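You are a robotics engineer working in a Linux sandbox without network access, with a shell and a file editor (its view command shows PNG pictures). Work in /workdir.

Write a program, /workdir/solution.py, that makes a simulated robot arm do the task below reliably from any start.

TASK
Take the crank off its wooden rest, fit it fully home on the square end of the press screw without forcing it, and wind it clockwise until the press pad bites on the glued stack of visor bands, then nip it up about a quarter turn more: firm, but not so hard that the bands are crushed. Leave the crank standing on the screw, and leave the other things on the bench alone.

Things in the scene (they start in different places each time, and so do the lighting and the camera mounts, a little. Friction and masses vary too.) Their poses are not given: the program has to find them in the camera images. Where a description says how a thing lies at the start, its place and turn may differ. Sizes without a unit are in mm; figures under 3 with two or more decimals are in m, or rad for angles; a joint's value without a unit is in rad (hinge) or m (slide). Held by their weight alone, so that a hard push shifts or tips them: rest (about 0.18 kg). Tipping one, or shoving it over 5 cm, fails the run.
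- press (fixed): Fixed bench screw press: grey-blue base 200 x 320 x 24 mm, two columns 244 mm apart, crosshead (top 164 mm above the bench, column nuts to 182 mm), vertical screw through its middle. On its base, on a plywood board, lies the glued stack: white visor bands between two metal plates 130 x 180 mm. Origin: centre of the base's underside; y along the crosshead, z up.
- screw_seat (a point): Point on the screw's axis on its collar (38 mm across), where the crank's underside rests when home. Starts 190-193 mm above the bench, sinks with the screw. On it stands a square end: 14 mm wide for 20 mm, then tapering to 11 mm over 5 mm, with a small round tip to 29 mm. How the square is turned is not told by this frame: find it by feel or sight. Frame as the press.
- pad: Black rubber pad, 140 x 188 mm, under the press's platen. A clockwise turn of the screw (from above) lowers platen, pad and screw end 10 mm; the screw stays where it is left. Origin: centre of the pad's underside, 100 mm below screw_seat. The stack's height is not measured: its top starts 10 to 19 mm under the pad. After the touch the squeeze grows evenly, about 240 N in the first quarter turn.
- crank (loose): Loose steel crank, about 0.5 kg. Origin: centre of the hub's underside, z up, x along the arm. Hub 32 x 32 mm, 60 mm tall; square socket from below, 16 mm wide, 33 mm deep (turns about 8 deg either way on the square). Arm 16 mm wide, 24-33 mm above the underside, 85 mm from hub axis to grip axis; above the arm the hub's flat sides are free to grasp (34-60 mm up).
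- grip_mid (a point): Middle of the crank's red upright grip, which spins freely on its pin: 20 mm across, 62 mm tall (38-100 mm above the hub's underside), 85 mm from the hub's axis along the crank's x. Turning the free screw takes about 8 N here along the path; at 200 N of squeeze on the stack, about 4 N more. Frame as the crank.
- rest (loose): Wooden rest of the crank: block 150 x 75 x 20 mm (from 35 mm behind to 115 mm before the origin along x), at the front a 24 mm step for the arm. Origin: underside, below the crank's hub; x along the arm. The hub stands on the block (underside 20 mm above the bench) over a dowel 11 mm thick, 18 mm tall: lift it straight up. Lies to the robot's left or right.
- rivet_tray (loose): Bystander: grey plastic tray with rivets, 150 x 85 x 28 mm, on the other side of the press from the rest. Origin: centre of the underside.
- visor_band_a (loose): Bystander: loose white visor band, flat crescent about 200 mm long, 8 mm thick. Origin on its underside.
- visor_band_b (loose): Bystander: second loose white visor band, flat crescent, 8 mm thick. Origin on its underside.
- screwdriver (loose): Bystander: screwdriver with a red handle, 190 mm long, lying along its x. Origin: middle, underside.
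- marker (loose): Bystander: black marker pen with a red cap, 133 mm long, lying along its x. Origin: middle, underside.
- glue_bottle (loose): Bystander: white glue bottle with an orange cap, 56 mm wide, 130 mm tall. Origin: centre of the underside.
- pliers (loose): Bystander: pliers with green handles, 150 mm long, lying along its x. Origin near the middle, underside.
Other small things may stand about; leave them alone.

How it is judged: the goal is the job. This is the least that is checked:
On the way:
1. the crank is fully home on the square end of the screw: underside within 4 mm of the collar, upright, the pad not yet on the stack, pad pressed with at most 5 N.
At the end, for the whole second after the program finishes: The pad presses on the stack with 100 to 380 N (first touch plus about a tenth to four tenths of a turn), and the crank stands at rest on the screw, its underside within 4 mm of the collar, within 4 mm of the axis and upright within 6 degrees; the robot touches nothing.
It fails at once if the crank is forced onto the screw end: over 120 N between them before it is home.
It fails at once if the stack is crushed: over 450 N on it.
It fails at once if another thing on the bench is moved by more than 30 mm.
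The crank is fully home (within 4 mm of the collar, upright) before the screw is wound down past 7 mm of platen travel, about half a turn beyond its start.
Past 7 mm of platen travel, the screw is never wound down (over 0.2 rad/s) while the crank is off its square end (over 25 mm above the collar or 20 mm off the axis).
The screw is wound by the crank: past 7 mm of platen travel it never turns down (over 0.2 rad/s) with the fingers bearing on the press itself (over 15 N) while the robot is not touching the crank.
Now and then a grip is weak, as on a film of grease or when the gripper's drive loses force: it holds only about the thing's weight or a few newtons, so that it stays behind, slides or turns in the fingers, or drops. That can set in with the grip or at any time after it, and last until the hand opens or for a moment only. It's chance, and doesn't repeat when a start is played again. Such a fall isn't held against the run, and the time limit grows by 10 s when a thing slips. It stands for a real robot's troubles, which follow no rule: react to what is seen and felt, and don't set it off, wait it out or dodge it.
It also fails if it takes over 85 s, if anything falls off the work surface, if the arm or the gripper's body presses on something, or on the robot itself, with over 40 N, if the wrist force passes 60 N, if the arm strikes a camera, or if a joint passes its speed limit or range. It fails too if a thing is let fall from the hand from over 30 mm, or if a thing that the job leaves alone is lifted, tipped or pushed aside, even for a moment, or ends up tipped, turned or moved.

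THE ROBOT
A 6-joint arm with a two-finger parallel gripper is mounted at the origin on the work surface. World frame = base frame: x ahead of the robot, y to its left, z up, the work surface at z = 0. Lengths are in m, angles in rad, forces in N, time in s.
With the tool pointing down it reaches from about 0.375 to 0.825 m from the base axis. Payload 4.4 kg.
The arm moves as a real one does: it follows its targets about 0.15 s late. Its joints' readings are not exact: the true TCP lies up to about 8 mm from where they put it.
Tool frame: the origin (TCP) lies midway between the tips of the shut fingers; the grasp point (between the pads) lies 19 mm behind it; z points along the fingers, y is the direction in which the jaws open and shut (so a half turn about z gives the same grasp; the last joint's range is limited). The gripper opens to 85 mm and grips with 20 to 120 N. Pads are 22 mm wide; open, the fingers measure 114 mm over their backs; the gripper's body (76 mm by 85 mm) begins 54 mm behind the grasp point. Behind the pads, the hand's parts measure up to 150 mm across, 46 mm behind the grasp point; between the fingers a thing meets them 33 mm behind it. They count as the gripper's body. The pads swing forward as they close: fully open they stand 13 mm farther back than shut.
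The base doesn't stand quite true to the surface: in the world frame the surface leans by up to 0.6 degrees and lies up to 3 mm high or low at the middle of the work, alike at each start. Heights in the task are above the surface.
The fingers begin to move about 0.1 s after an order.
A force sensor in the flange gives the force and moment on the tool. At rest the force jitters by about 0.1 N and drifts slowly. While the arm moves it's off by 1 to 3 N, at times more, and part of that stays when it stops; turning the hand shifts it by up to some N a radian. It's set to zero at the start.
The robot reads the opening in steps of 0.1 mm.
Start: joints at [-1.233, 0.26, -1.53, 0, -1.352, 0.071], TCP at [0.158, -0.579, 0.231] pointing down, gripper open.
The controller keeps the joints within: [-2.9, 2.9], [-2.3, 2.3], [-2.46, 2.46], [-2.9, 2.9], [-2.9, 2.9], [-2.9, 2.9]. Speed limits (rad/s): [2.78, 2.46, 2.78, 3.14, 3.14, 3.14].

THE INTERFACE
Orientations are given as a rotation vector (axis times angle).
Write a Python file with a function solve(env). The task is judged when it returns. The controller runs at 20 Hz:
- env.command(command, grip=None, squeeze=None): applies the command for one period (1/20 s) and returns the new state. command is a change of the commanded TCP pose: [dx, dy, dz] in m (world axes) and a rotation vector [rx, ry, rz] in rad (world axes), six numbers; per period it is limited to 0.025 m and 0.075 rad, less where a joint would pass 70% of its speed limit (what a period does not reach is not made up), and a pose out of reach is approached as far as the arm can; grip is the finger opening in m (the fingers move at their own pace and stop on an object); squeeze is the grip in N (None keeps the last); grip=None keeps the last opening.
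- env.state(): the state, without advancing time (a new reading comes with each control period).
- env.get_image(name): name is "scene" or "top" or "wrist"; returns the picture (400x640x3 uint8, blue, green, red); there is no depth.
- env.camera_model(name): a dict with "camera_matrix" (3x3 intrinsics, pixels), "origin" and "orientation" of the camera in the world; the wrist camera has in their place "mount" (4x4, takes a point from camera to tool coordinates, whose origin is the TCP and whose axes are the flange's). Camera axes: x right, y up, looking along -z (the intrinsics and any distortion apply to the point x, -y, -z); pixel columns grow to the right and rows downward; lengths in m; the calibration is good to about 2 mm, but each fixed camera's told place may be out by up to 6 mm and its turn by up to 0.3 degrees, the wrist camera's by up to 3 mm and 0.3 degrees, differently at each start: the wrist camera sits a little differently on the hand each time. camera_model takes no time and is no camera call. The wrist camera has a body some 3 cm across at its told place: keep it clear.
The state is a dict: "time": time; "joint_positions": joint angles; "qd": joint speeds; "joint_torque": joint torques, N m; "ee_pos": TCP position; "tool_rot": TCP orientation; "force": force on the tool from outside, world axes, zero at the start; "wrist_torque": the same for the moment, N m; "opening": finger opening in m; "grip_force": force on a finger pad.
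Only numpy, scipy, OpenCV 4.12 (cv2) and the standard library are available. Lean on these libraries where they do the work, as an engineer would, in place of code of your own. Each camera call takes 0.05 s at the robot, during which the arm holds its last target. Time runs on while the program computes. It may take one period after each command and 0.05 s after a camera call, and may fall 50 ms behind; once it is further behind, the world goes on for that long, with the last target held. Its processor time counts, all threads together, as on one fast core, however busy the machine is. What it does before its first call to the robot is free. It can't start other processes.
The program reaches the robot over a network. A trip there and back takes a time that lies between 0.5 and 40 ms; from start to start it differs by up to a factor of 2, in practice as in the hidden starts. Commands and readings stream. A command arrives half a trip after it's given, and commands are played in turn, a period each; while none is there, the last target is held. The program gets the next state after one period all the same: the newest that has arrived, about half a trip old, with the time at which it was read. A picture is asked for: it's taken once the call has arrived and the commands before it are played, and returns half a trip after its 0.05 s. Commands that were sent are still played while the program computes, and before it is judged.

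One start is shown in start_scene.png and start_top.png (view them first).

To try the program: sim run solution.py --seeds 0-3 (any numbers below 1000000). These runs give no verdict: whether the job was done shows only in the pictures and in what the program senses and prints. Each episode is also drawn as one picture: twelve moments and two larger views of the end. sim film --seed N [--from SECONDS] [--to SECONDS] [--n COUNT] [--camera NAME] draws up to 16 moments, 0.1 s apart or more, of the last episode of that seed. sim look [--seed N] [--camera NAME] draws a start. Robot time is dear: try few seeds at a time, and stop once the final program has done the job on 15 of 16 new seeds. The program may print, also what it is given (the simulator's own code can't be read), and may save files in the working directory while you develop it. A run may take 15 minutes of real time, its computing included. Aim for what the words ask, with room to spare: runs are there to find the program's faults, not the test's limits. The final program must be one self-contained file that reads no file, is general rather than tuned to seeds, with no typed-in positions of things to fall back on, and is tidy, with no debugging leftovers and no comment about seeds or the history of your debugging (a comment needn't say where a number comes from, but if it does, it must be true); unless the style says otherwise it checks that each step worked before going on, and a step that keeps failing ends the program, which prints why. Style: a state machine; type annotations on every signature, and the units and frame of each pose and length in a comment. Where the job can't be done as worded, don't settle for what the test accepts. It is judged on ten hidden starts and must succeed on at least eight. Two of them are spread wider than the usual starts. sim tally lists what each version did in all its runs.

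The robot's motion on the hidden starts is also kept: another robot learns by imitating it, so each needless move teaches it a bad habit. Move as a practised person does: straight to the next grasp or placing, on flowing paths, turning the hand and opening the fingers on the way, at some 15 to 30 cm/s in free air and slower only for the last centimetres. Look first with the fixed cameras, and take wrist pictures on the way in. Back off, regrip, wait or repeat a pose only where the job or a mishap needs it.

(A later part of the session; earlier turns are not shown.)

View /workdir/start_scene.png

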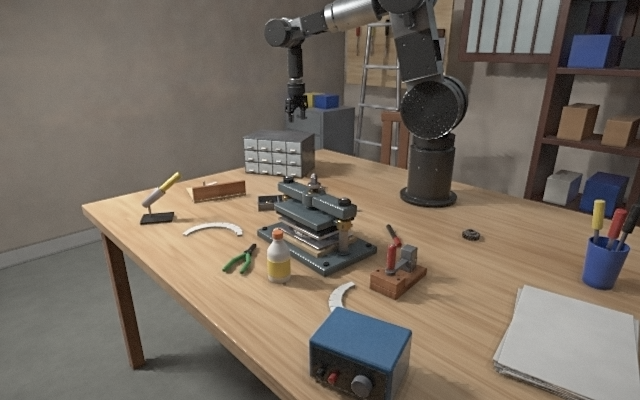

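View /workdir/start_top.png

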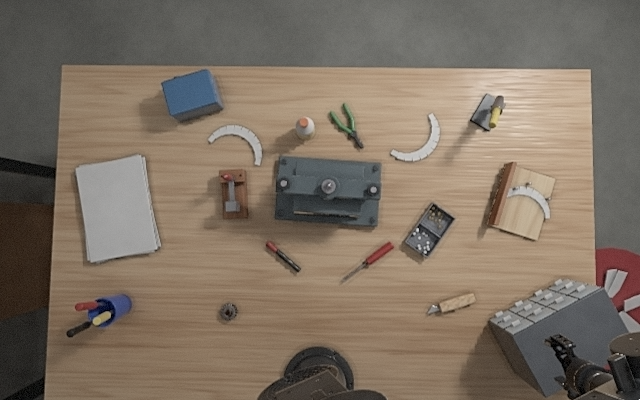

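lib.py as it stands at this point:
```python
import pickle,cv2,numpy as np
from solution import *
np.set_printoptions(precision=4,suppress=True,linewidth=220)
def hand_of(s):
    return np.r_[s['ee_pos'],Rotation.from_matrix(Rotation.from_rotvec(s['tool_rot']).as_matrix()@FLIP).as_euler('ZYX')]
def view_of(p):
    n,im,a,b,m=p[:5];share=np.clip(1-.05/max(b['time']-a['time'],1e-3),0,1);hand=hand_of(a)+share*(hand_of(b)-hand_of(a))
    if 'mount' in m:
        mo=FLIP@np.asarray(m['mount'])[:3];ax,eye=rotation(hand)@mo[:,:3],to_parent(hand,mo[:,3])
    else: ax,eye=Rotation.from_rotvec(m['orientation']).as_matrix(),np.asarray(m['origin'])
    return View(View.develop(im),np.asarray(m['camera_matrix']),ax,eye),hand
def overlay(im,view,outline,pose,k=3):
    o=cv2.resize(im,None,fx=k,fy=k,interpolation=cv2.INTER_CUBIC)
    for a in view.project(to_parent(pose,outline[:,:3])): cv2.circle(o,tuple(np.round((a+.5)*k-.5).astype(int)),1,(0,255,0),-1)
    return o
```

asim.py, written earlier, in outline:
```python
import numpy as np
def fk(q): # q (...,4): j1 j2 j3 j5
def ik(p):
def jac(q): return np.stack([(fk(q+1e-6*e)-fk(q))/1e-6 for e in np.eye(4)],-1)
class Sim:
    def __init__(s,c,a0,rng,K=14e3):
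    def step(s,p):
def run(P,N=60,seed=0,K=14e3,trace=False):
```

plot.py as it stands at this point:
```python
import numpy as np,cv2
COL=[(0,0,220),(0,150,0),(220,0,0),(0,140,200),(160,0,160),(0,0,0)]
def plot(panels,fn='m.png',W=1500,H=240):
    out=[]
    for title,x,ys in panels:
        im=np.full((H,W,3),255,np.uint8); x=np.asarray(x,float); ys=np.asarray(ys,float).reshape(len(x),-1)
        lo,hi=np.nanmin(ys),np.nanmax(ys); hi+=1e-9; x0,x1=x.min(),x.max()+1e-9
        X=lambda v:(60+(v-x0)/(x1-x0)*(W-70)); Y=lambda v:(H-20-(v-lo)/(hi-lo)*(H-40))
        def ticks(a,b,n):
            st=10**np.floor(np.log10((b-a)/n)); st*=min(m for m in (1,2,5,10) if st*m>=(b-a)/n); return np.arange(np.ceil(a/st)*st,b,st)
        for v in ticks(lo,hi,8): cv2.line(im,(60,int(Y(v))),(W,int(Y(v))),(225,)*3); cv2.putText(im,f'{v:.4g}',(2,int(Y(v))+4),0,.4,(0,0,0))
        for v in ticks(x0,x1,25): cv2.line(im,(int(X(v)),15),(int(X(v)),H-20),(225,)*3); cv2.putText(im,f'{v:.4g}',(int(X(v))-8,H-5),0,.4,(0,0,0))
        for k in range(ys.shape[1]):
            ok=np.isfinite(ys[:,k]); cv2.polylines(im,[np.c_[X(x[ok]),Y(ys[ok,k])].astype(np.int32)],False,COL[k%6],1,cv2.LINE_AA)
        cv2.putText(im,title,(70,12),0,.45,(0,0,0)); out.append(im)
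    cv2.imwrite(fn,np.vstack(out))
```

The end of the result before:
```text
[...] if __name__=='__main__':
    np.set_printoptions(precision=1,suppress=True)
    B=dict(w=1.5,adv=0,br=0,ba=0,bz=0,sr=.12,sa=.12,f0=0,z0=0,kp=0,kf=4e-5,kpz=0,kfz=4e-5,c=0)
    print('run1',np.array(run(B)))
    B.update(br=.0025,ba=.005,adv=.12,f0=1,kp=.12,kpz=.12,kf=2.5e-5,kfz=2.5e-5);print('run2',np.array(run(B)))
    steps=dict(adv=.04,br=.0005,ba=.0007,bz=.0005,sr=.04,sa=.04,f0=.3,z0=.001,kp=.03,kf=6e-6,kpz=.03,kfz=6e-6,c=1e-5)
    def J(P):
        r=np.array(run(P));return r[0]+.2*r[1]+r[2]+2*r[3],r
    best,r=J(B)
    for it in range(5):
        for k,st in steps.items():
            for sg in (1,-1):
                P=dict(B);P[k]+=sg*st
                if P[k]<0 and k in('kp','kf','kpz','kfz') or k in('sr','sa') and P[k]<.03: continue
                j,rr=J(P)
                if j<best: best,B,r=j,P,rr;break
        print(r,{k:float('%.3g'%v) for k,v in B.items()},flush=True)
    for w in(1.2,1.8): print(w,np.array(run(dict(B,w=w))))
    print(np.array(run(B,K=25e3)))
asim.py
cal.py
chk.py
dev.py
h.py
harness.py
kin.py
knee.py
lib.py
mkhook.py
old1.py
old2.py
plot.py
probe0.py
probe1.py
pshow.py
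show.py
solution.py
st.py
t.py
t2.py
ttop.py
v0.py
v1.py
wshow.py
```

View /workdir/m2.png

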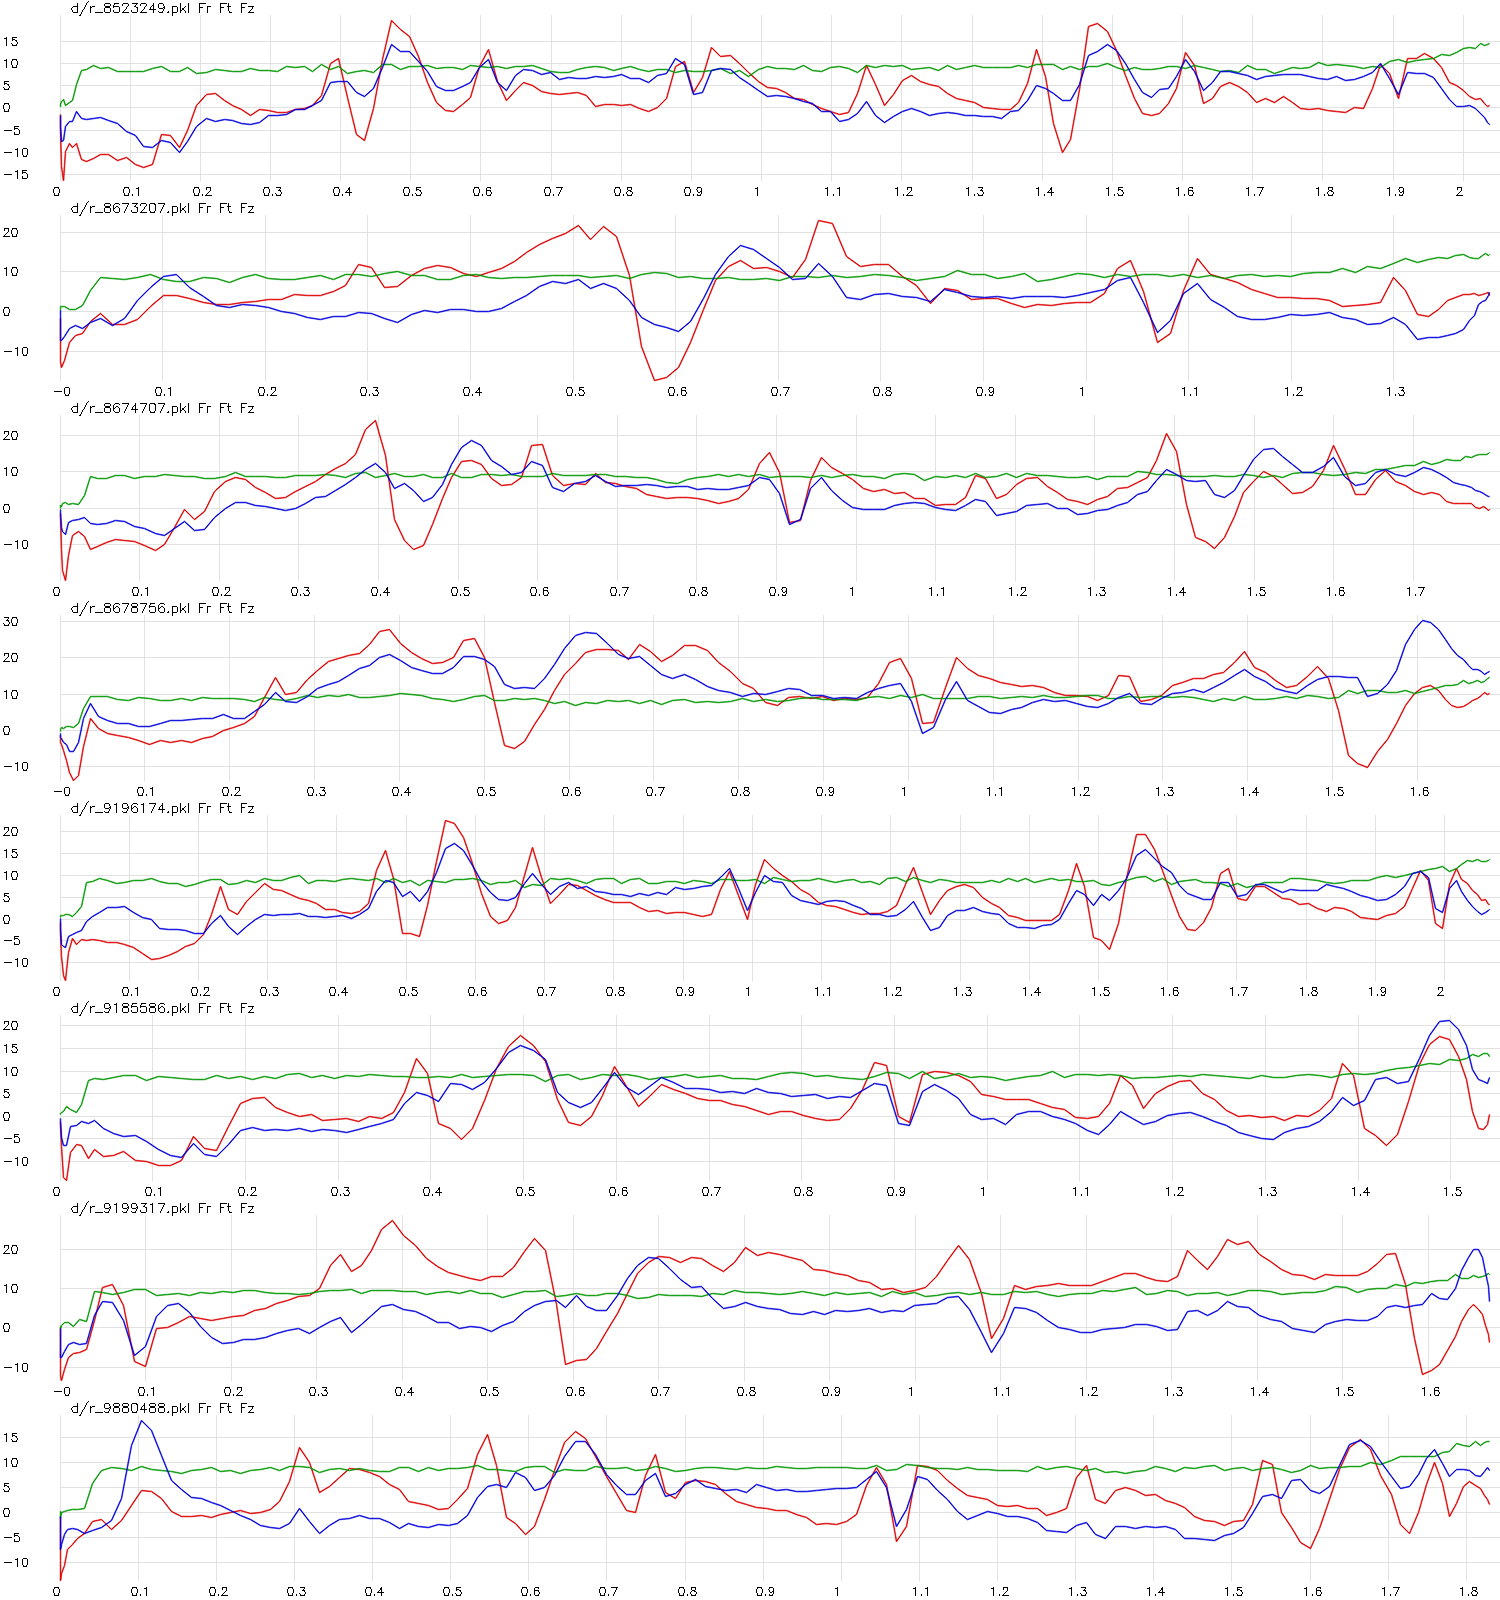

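```bash
cd /workdir && cat > jid.py <<'E'
from lib import *
from asim import fk,ik,jac
from plot import plot
import sys
FN=['404519','8523249','8673207','8674707','8678756','9196174','9185586','9199317','9880488']
def load(f):
    D=pickle.load(open(f'd/r_{f}.pkl','rb'));L=D['log'];g=lambda k:np.array([l[k] for l in L])
    t=g('time');T=g('target');q=g('joint_positions')[:,[0,1,2,4]];qd=g('qd')[:,[0,1,2,4]];P=g('ee_pos')
    w=(g('opening')<.023)&(g('grip_force')>5)
    return dict(t=t,T=T,q=q,qd=qd,P=P,w=w,qc=ik(T[:,:3]),F=g('force'),M=g('wrist_torque'),tau=g('joint_torque')[:,[0,1,2,4]],c=D['job']['fitted'],Z=g('zero'))
if __name__=='__main__':
  pan=[]
  for f in FN:
    d=load(f);w=d['w'];print(f,d['c'][:4],'fk err',np.abs(fk(d['q'])-d['P'])[w].max(0),np.diff(d['t'])[w[1:]].max())
    i=np.nonzero(w)[0]
    if f in sys.argv:
        s=slice(i[0]-30,i[-1]+10);t=d['t'][s]
        for j in range(4):
            e=d['qc'][:,j]-d['q'][:,j]
            pan.append((f'j{j} err-0.15qd mrad, qd*10',t,np.c_[1e3*(e-.15*d['qd'][:,j])[s],10*d['qd'][s,j]]))
            pan.append(('tau',t,d['tau'][s,j]))
  plot(pan,'m2.png',H=200)
E
python3 jid.py 404519
```

View /workdir/m2.png

```text
404519 [ 0.6586 -0.0015  0.1963 -0.696 ] fk err [0.0002 0.0007 0.0002] 0.05000000000000071
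8523249 [ 0.6735  0.0767  0.1958 -0.5624] fk err [0.0002 0.0003 0.0002] 0.05000000000000071
8673207 [ 0.5328 -0.0063  0.1939  0.2431] fk err [0.0002 0.0002 0.0001] 0.05000000000000071
8674707 [ 0.5476 -0.0174  0.1926 -0.6976] fk err [0.0002 0.0004 0.0001] 0.05000000000000071
8678756 [ 0.5246 -0.0196  0.1953 -0.1055] fk err [0.0003 0.0015 0.0002] 0.05000000000000071
9196174 [ 0.6378  0.0101  0.1945 -0.1747] fk err [0.0002 0.0009 0.0001] 0.05000000000000071
9185586 [ 0.604   0.0497  0.1967 -0.626 ] fk err [0.0002 0.0004 0.0002] 0.05000000000000071
9199317 [ 0.4798 -0.0292  0.1942  0.3139] fk err [0.0003 0.0019 0.0003] 0.05000000000000071
9880488 [0.5905 0.0278 0.1953 0.3504] fk err [0.0002 0.0006 0.0001] 0.05000000000000071
```

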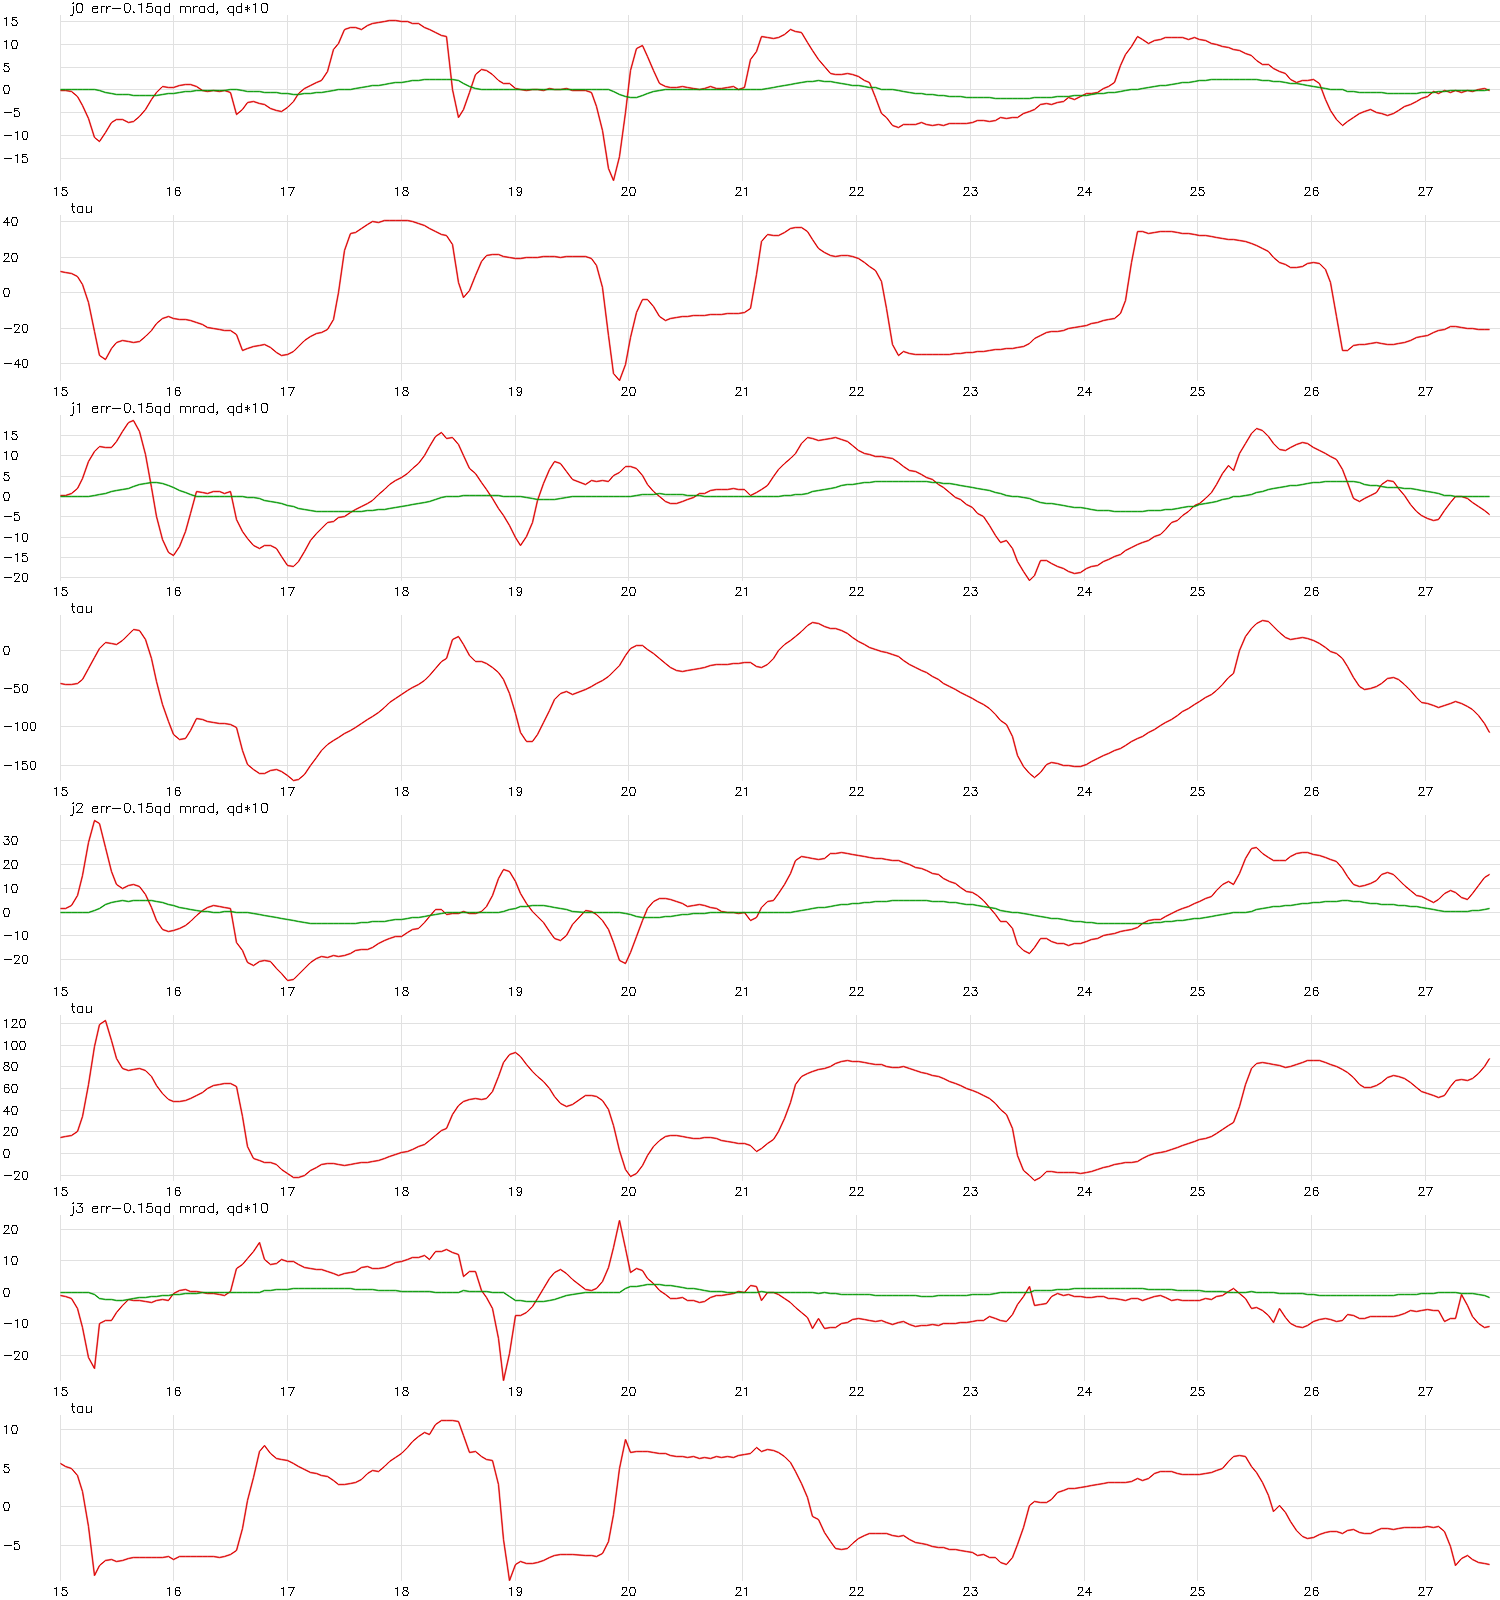

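```bash
cd /workdir && cat > jid2.py <<'E'
from jid import *
D=[load(f) for f in FN]
def grav(q):
    a1=q[:,1];a2=a1-q[:,2];return np.c_[np.sin(a1),np.sin(a2),np.cos(a2)]
R={}
for j in range(4):
    A=[];b=[];segs=[]
    for n,d in enumerate(D):
        i=np.nonzero(d['w'])[0]
        for s in np.split(i,np.nonzero(np.diff(i)>1)[0]+1):
            s=s[6:-2];segs.append((n,s))
    def feats(d,s):
        return np.c_[np.array([d['qc'][s-k,j]-d['q'][s,j] for k in range(5)]).T,d['qd'][s,j],grav(d['q'][s])]
    for k,(n,s) in enumerate(segs):
        A.append(np.c_[feats(D[n],s),np.tile(np.eye(len(segs))[k],(len(s),1))]);b.append(D[n]['tau'][s,j])
    A=np.vstack(A);b=np.concatenate(b);x=np.linalg.lstsq(A,b,rcond=None)[0]
    print(j,'ctl',x[:9].round(0),'Kp',x[:5].sum().round(),'I',x[9:].round(0),'res',(A@x-b).std().round(2))
    R[j]=[D[0]['tau'][5:,j]-feats(D[0],np.arange(5,len(D[0]['t'])))@x[:9]]
    # plant
    for n,d in enumerate(D):
        s=np.nonzero(d['w']&(abs(d['qd'][:,j])>.03))[0];qdd=np.gradient(d['qd'],d['t'],axis=0)
        ext=np.einsum('nij,ni->nj',jac(d['q']),d['F'])[:,j]
        A=np.c_[np.sign(d['qd'][s,j]),d['qd'][s,j],qdd[s][:,[j] if j in(0,3) else [1,2]],np.ones(len(s))]
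        b=d['tau'][s,j]+ext[s]-grav(d['q'][s])@x[6:9];y=np.linalg.lstsq(A,b,rcond=None)[0];print('    plant',y.round(1),(A@y-b).std().round(1))
d=D[0];t=d['t'][5:];s=t>14
plot([(f'I{j}',t[s],R[j][0][s]) for j in range(4)],'m2.png',H=220)
E
python3 jid2.py
```

View /workdir/m2.png

```text
0 ctl [ 359. 2435. 1674.  932. -432. -452.   22. -162.  -69.] Kp 4969.0 I [126. 135. 123. 148. 123. 120. 121. 123. 152. 138.] res 3.52
    plant [ 20.4  16.3  22.2 141.4] 1.4
    plant [ 20.3  12.5  22.5 143.2] 1.3
    plant [ 20.5  35.9  19.8 143.8] 1.1
    plant [ 21.1  30.9  20.6 141.7] 1.5
    plant [ 21.   35.2  19.3 144.1] 1.1
    plant [ 20.4  19.8  21.5 139.4] 1.3
    plant [ 20.3  23.2  20.6 143.2] 1.0
    plant [ 21.4  37.4  20.7 148.6] 1.1
    plant [ 20.7  21.1  20.7 144.6] 1.2
1 ctl [ 947. 2813. 1754.  902. -373. -578.  -86.  -61.  -52.] Kp 6043.0 I [ -7.  40.  -5.  -1.  -6.   3. -15.  -4.  -2.   3.] res 7.13
    plant [34.7 45.  62.  -5.1 19.6] 2.2
    plant [34.6 47.  52.9  1.1 20.3] 2.1
    plant [34.7 41.8 65.7 -6.2 14.4] 1.5
    plant [35.  40.3 62.6 -3.6 13.6] 1.5
    plant [33.1 45.3 65.8 -5.5 14.4] 1.8
    plant [34.4 45.5 58.4 -2.9 18.1] 1.9
    plant [34.1 45.9 62.1 -4.1 16.2] 2.2
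    plant [32.7 46.7 64.1 -3.1 11.8] 1.9
    plant [34.6 43.2 63.1 -4.8 15.6] 2.0
2 ctl [ 483. 1193. 1137.  403.  437. -252.   -9.  288.  -81.] Kp 3654.0 I [-247. -279. -243. -244. -247. -248. -246. -248. -244. -245.] res 4.8
    plant [  26.7   31.5   -3.1   14.7 -256.4] 1.3
    plant [  25.5   34.7   -8.    18.2 -254.7] 1.8
    plant [  26.8   31.    -3.1   18.  -263.2] 1.0
    plant [  27.3   29.3   -1.4   16.1 -260.7] 0.9
    plant [  25.3   34.3   -4.1   19.1 -265.4] 1.3
    plant [  25.    36.    -4.    15.8 -258.6] 1.4
    plant [  25.6   35.4   -6.1   19.2 -260.2] 1.4
    plant [  25.9   34.1   -2.6   19.  -259. ] 1.2
    plant [  25.6   34.9   -6.2   19.5 -261.3] 1.3
3 ctl [  56.  260.  676. -651.  972.  -31.    2. -105.   18.] Kp 1314.0 I [101. 112. 101. 102. 101. 102. 101. 101. 101. 103.] res 0.42
    plant [  6.6   0.3  -0.5 105.2] 0.3
    plant [  6.5   1.   -1.  105.4] 0.3
    plant [  6.3   7.4  -0.7 105. ] 0.2
    plant [  6.7  -2.5   0.  106.7] 0.2
    plant [  6.5  10.8  -0.7 103.3] 0.2
    plant [  6.6   1.2  -0.4 104.8] 0.3
    plant [  6.7  -3.7  -0.9 105.2] 0.2
    plant [  6.5   3.2   1.6 110.1] 0.3
    plant [  6.6  -3.9  -0.  105. ] 0.2
```

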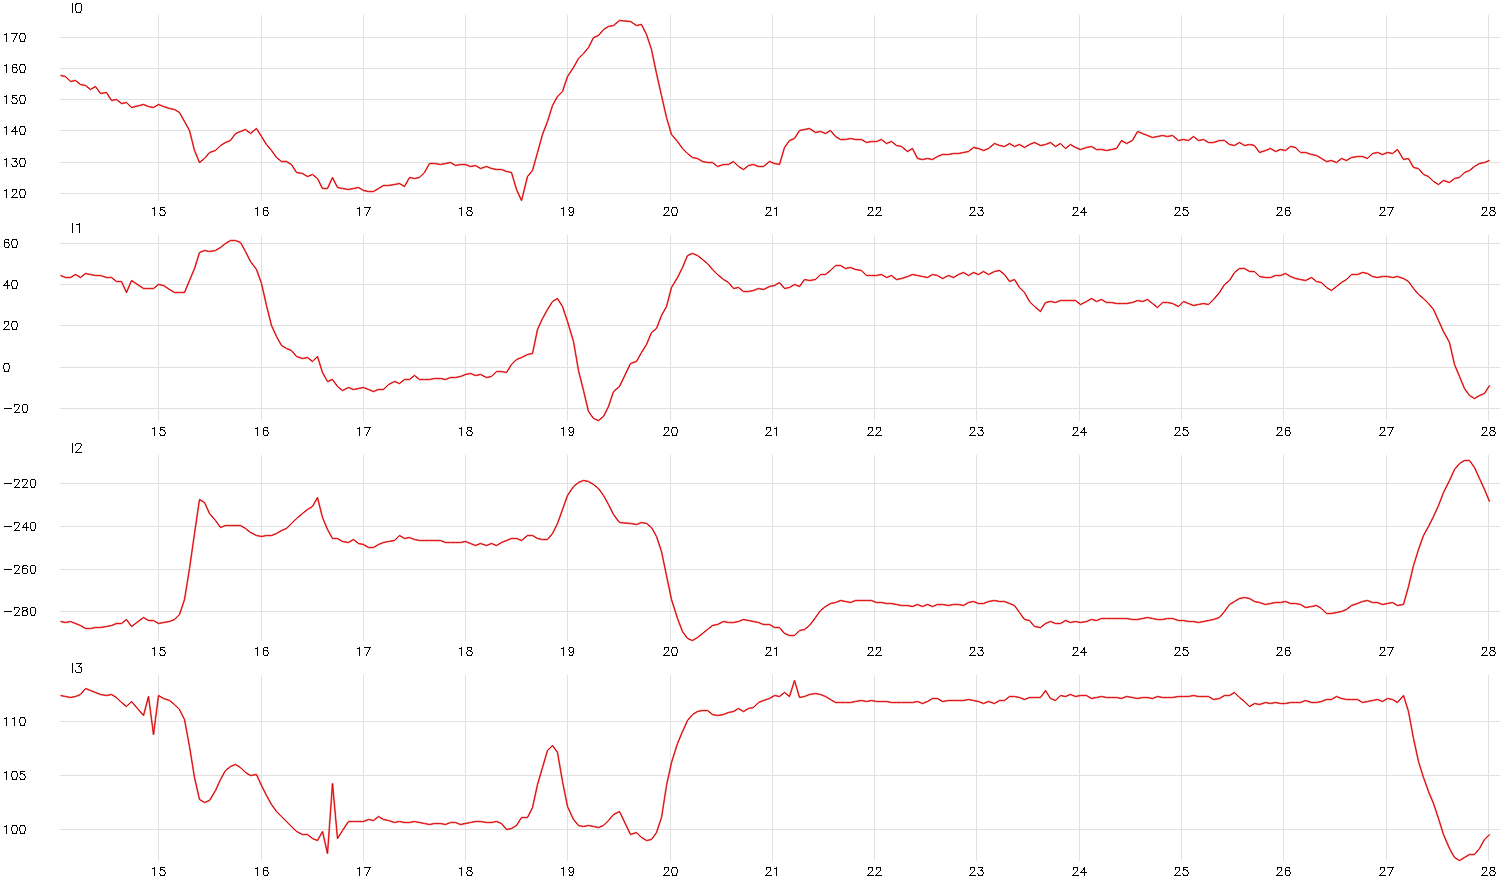

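```bash
cd /workdir && cat > jid3.py <<'E'
from jid import *
D=[load(f) for f in FN]
pan=[]
for j in range(4):
    for n,d in enumerate(D):
        i=np.nonzero(d['w'])[0];s=max(np.split(i,np.nonzero(np.diff(i)>1)[0]+1),key=len)[8:-4]
        s0=s;s=s[abs(d['qd'][s,j])>.03]
        qdd=np.gradient(d['qd'],d['t'],axis=0);ext=np.einsum('nij,ni->nj',jac(d['q']),d['F']-d['Z'])[:,j]
        if j==3: ext=d['M'][:,0]*-np.sin(d['q'][:,0])+d['M'][:,1]*np.cos(d['q'][:,0]);ext=-ext-.16*(d['F'][:,0]*np.cos(d['q'][:,0])+d['F'][:,1]*np.sin(d['q'][:,0]))*-1
        c=d['qc'][:,j];e=.3*np.roll(c,1)+.4*np.roll(c,2)+.3*np.roll(c,3)-d['q'][:,j]
        A=np.c_[np.sign(d['qd'][:,j]),d['qd'][:,j],qdd[:,j],-ext,np.ones(len(c))]
        y=np.linalg.lstsq(A[s],e[s],rcond=None)[0];print(j,FN[n],'fric mrad %.1f lag ms %.0f acc %.1f  1/K %.3f bias %.1f'%tuple(y*1e3),'res %.2f'%(1e3*(A@y-e)[s].std()),'tau0',d['tau'][s0[0]-8,j].round(),'c',d['c'][[0,3]])
        if n in(0,2): pan.append((f'j{j}',d['t'][s0],1e3*np.c_[e[s0],(A@y)[s0]]))
plot(pan,'m2.png',H=200)
E
python3 jid3.py
```

View /workdir/m2.png

```text
0 404519 fric mrad 3.7 lag ms 64 acc 1.5  1/K 0.183 bias 1.4 res 0.14 tau0 -11.0 c [ 0.6586 -0.696 ]
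0 8523249 fric mrad 3.6 lag ms 65 acc 1.6  1/K 0.164 bias 3.6 res 0.16 tau0 -21.0 c [ 0.6735 -0.5624]
0 8673207 fric mrad 3.8 lag ms 74 acc 2.5  1/K 0.125 bias -0.7 res 0.24 tau0 20.0 c [0.5328 0.2431]
0 8674707 fric mrad 3.7 lag ms 64 acc 1.4  1/K 0.172 bias 3.8 res 0.18 tau0 -21.0 c [ 0.5476 -0.6976]
0 8678756 fric mrad 3.7 lag ms 73 acc 1.9  1/K 0.191 bias 4.8 res 0.17 tau0 -21.0 c [ 0.5246 -0.1055]
0 9196174 fric mrad 3.8 lag ms 73 acc 2.3  1/K 0.162 bias 4.1 res 0.14 tau0 -20.0 c [ 0.6378 -0.1747]
0 9185586 fric mrad 3.7 lag ms 64 acc 1.4  1/K 0.174 bias 3.9 res 0.15 tau0 -21.0 c [ 0.604 -0.626]
0 9199317 fric mrad 3.7 lag ms 73 acc 2.1  1/K 0.169 bias -1.1 res 0.19 tau0 20.0 c [0.4798 0.3139]
0 9880488 fric mrad 3.9 lag ms 67 acc 2.5  1/K 0.036 bias 0.7 res 0.39 tau0 20.0 c [0.5905 0.3504]
1 404519 fric mrad 4.7 lag ms 67 acc 5.4  1/K 0.080 bias -2.8 res 0.26 tau0 -16.0 c [ 0.6586 -0.696 ]
1 8523249 fric mrad 4.7 lag ms 67 acc 5.5  1/K 0.110 bias 4.2 res 0.24 tau0 -107.0 c [ 0.6735 -0.5624]
1 8673207 fric mrad 4.4 lag ms 76 acc 6.3  1/K 0.067 bias 2.9 res 0.21 tau0 -77.0 c [0.5328 0.2431]
1 8674707 fric mrad 4.4 lag ms 67 acc 5.7  1/K 0.079 bias 3.5 res 0.23 tau0 -73.0 c [ 0.5476 -0.6976]
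1 8678756 fric mrad 4.5 lag ms 75 acc 6.4  1/K 0.123 bias 2.2 res 0.24 tau0 -59.0 c [ 0.5246 -0.1055]
1 9196174 fric mrad 4.7 lag ms 75 acc 6.2  1/K 0.092 bias 5.6 res 0.21 tau0 -112.0 c [ 0.6378 -0.1747]
1 9185586 fric mrad 4.6 lag ms 67 acc 5.6  1/K 0.115 bias 3.3 res 0.26 tau0 -80.0 c [ 0.604 -0.626]
1 9199317 fric mrad 4.6 lag ms 75 acc 6.3  1/K 0.081 bias 2.9 res 0.27 tau0 -64.0 c [0.4798 0.3139]
1 9880488 fric mrad 4.6 lag ms 67 acc 5.6  1/K 0.063 bias 2.1 res 0.22 tau0 -91.0 c [0.5905 0.3504]
2 404519 fric mrad 6.1 lag ms 67 acc 1.5  1/K 0.169 bias 6.2 res 0.34 tau0 9.0 c [ 0.6586 -0.696 ]
2 8523249 fric mrad 6.1 lag ms 67 acc 1.5  1/K 0.148 bias -3.4 res 0.35 tau0 65.0 c [ 0.6735 -0.5624]
2 8673207 fric mrad 5.9 lag ms 76 acc 2.3  1/K 0.147 bias -4.6 res 0.32 tau0 64.0 c [0.5328 0.2431]
2 8674707 fric mrad 5.9 lag ms 67 acc 1.4  1/K 0.179 bias -4.0 res 0.26 tau0 64.0 c [ 0.5476 -0.6976]
2 8678756 fric mrad 5.7 lag ms 76 acc 2.2  1/K 0.188 bias -4.2 res 0.33 tau0 64.0 c [ 0.5246 -0.1055]
2 9196174 fric mrad 5.8 lag ms 76 acc 2.0  1/K 0.158 bias -3.4 res 0.34 tau0 65.0 c [ 0.6378 -0.1747]
2 9185586 fric mrad 5.9 lag ms 67 acc 1.5  1/K 0.147 bias -3.4 res 0.29 tau0 64.0 c [ 0.604 -0.626]
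2 9199317 fric mrad 5.4 lag ms 77 acc 2.7  1/K 0.136 bias -5.2 res 0.25 tau0 64.0 c [0.4798 0.3139]
2 9880488 fric mrad 6.0 lag ms 67 acc 1.7  1/K 0.123 bias -4.1 res 0.31 tau0 64.0 c [0.5905 0.3504]
3 404519 fric mrad 5.2 lag ms 61 acc -1.5  1/K 0.856 bias -5.1 res 0.24 tau0 7.0 c [ 0.6586 -0.696 ]
3 8523249 fric mrad 5.1 lag ms 60 acc -2.1  1/K 0.801 bias 3.5 res 0.29 tau0 -6.0 c [ 0.6735 -0.5624]
3 8673207 fric mrad 4.8 lag ms 52 acc -0.5  1/K 0.515 bias 2.6 res 0.26 tau0 -6.0 c [0.5328 0.2431]
3 8674707 fric mrad 4.5 lag ms 58 acc -1.4  1/K 0.645 bias 4.2 res 0.26 tau0 -6.0 c [ 0.5476 -0.6976]
3 8678756 fric mrad 4.2 lag ms 65 acc -1.1  1/K 0.652 bias 2.7 res 0.08 tau0 -6.0 c [ 0.5246 -0.1055]
3 9196174 fric mrad 5.1 lag ms 68 acc -2.0  1/K 0.772 bias 2.8 res 0.30 tau0 -6.0 c [ 0.6378 -0.1747]
3 9185586 fric mrad 5.2 lag ms 54 acc -2.2  1/K 0.735 bias 3.5 res 0.24 tau0 -6.0 c [ 0.604 -0.626]
3 9199317 fric mrad 6.3 lag ms 29 acc 0.6  1/K 0.896 bias 5.2 res 0.38 tau0 -6.0 c [0.4798 0.3139]
3 9880488 fric mrad 5.0 lag ms 58 acc -1.7  1/K 0.778 bias 1.8 res 0.34 tau0 -6.0 c [0.5905 0.3504]
```

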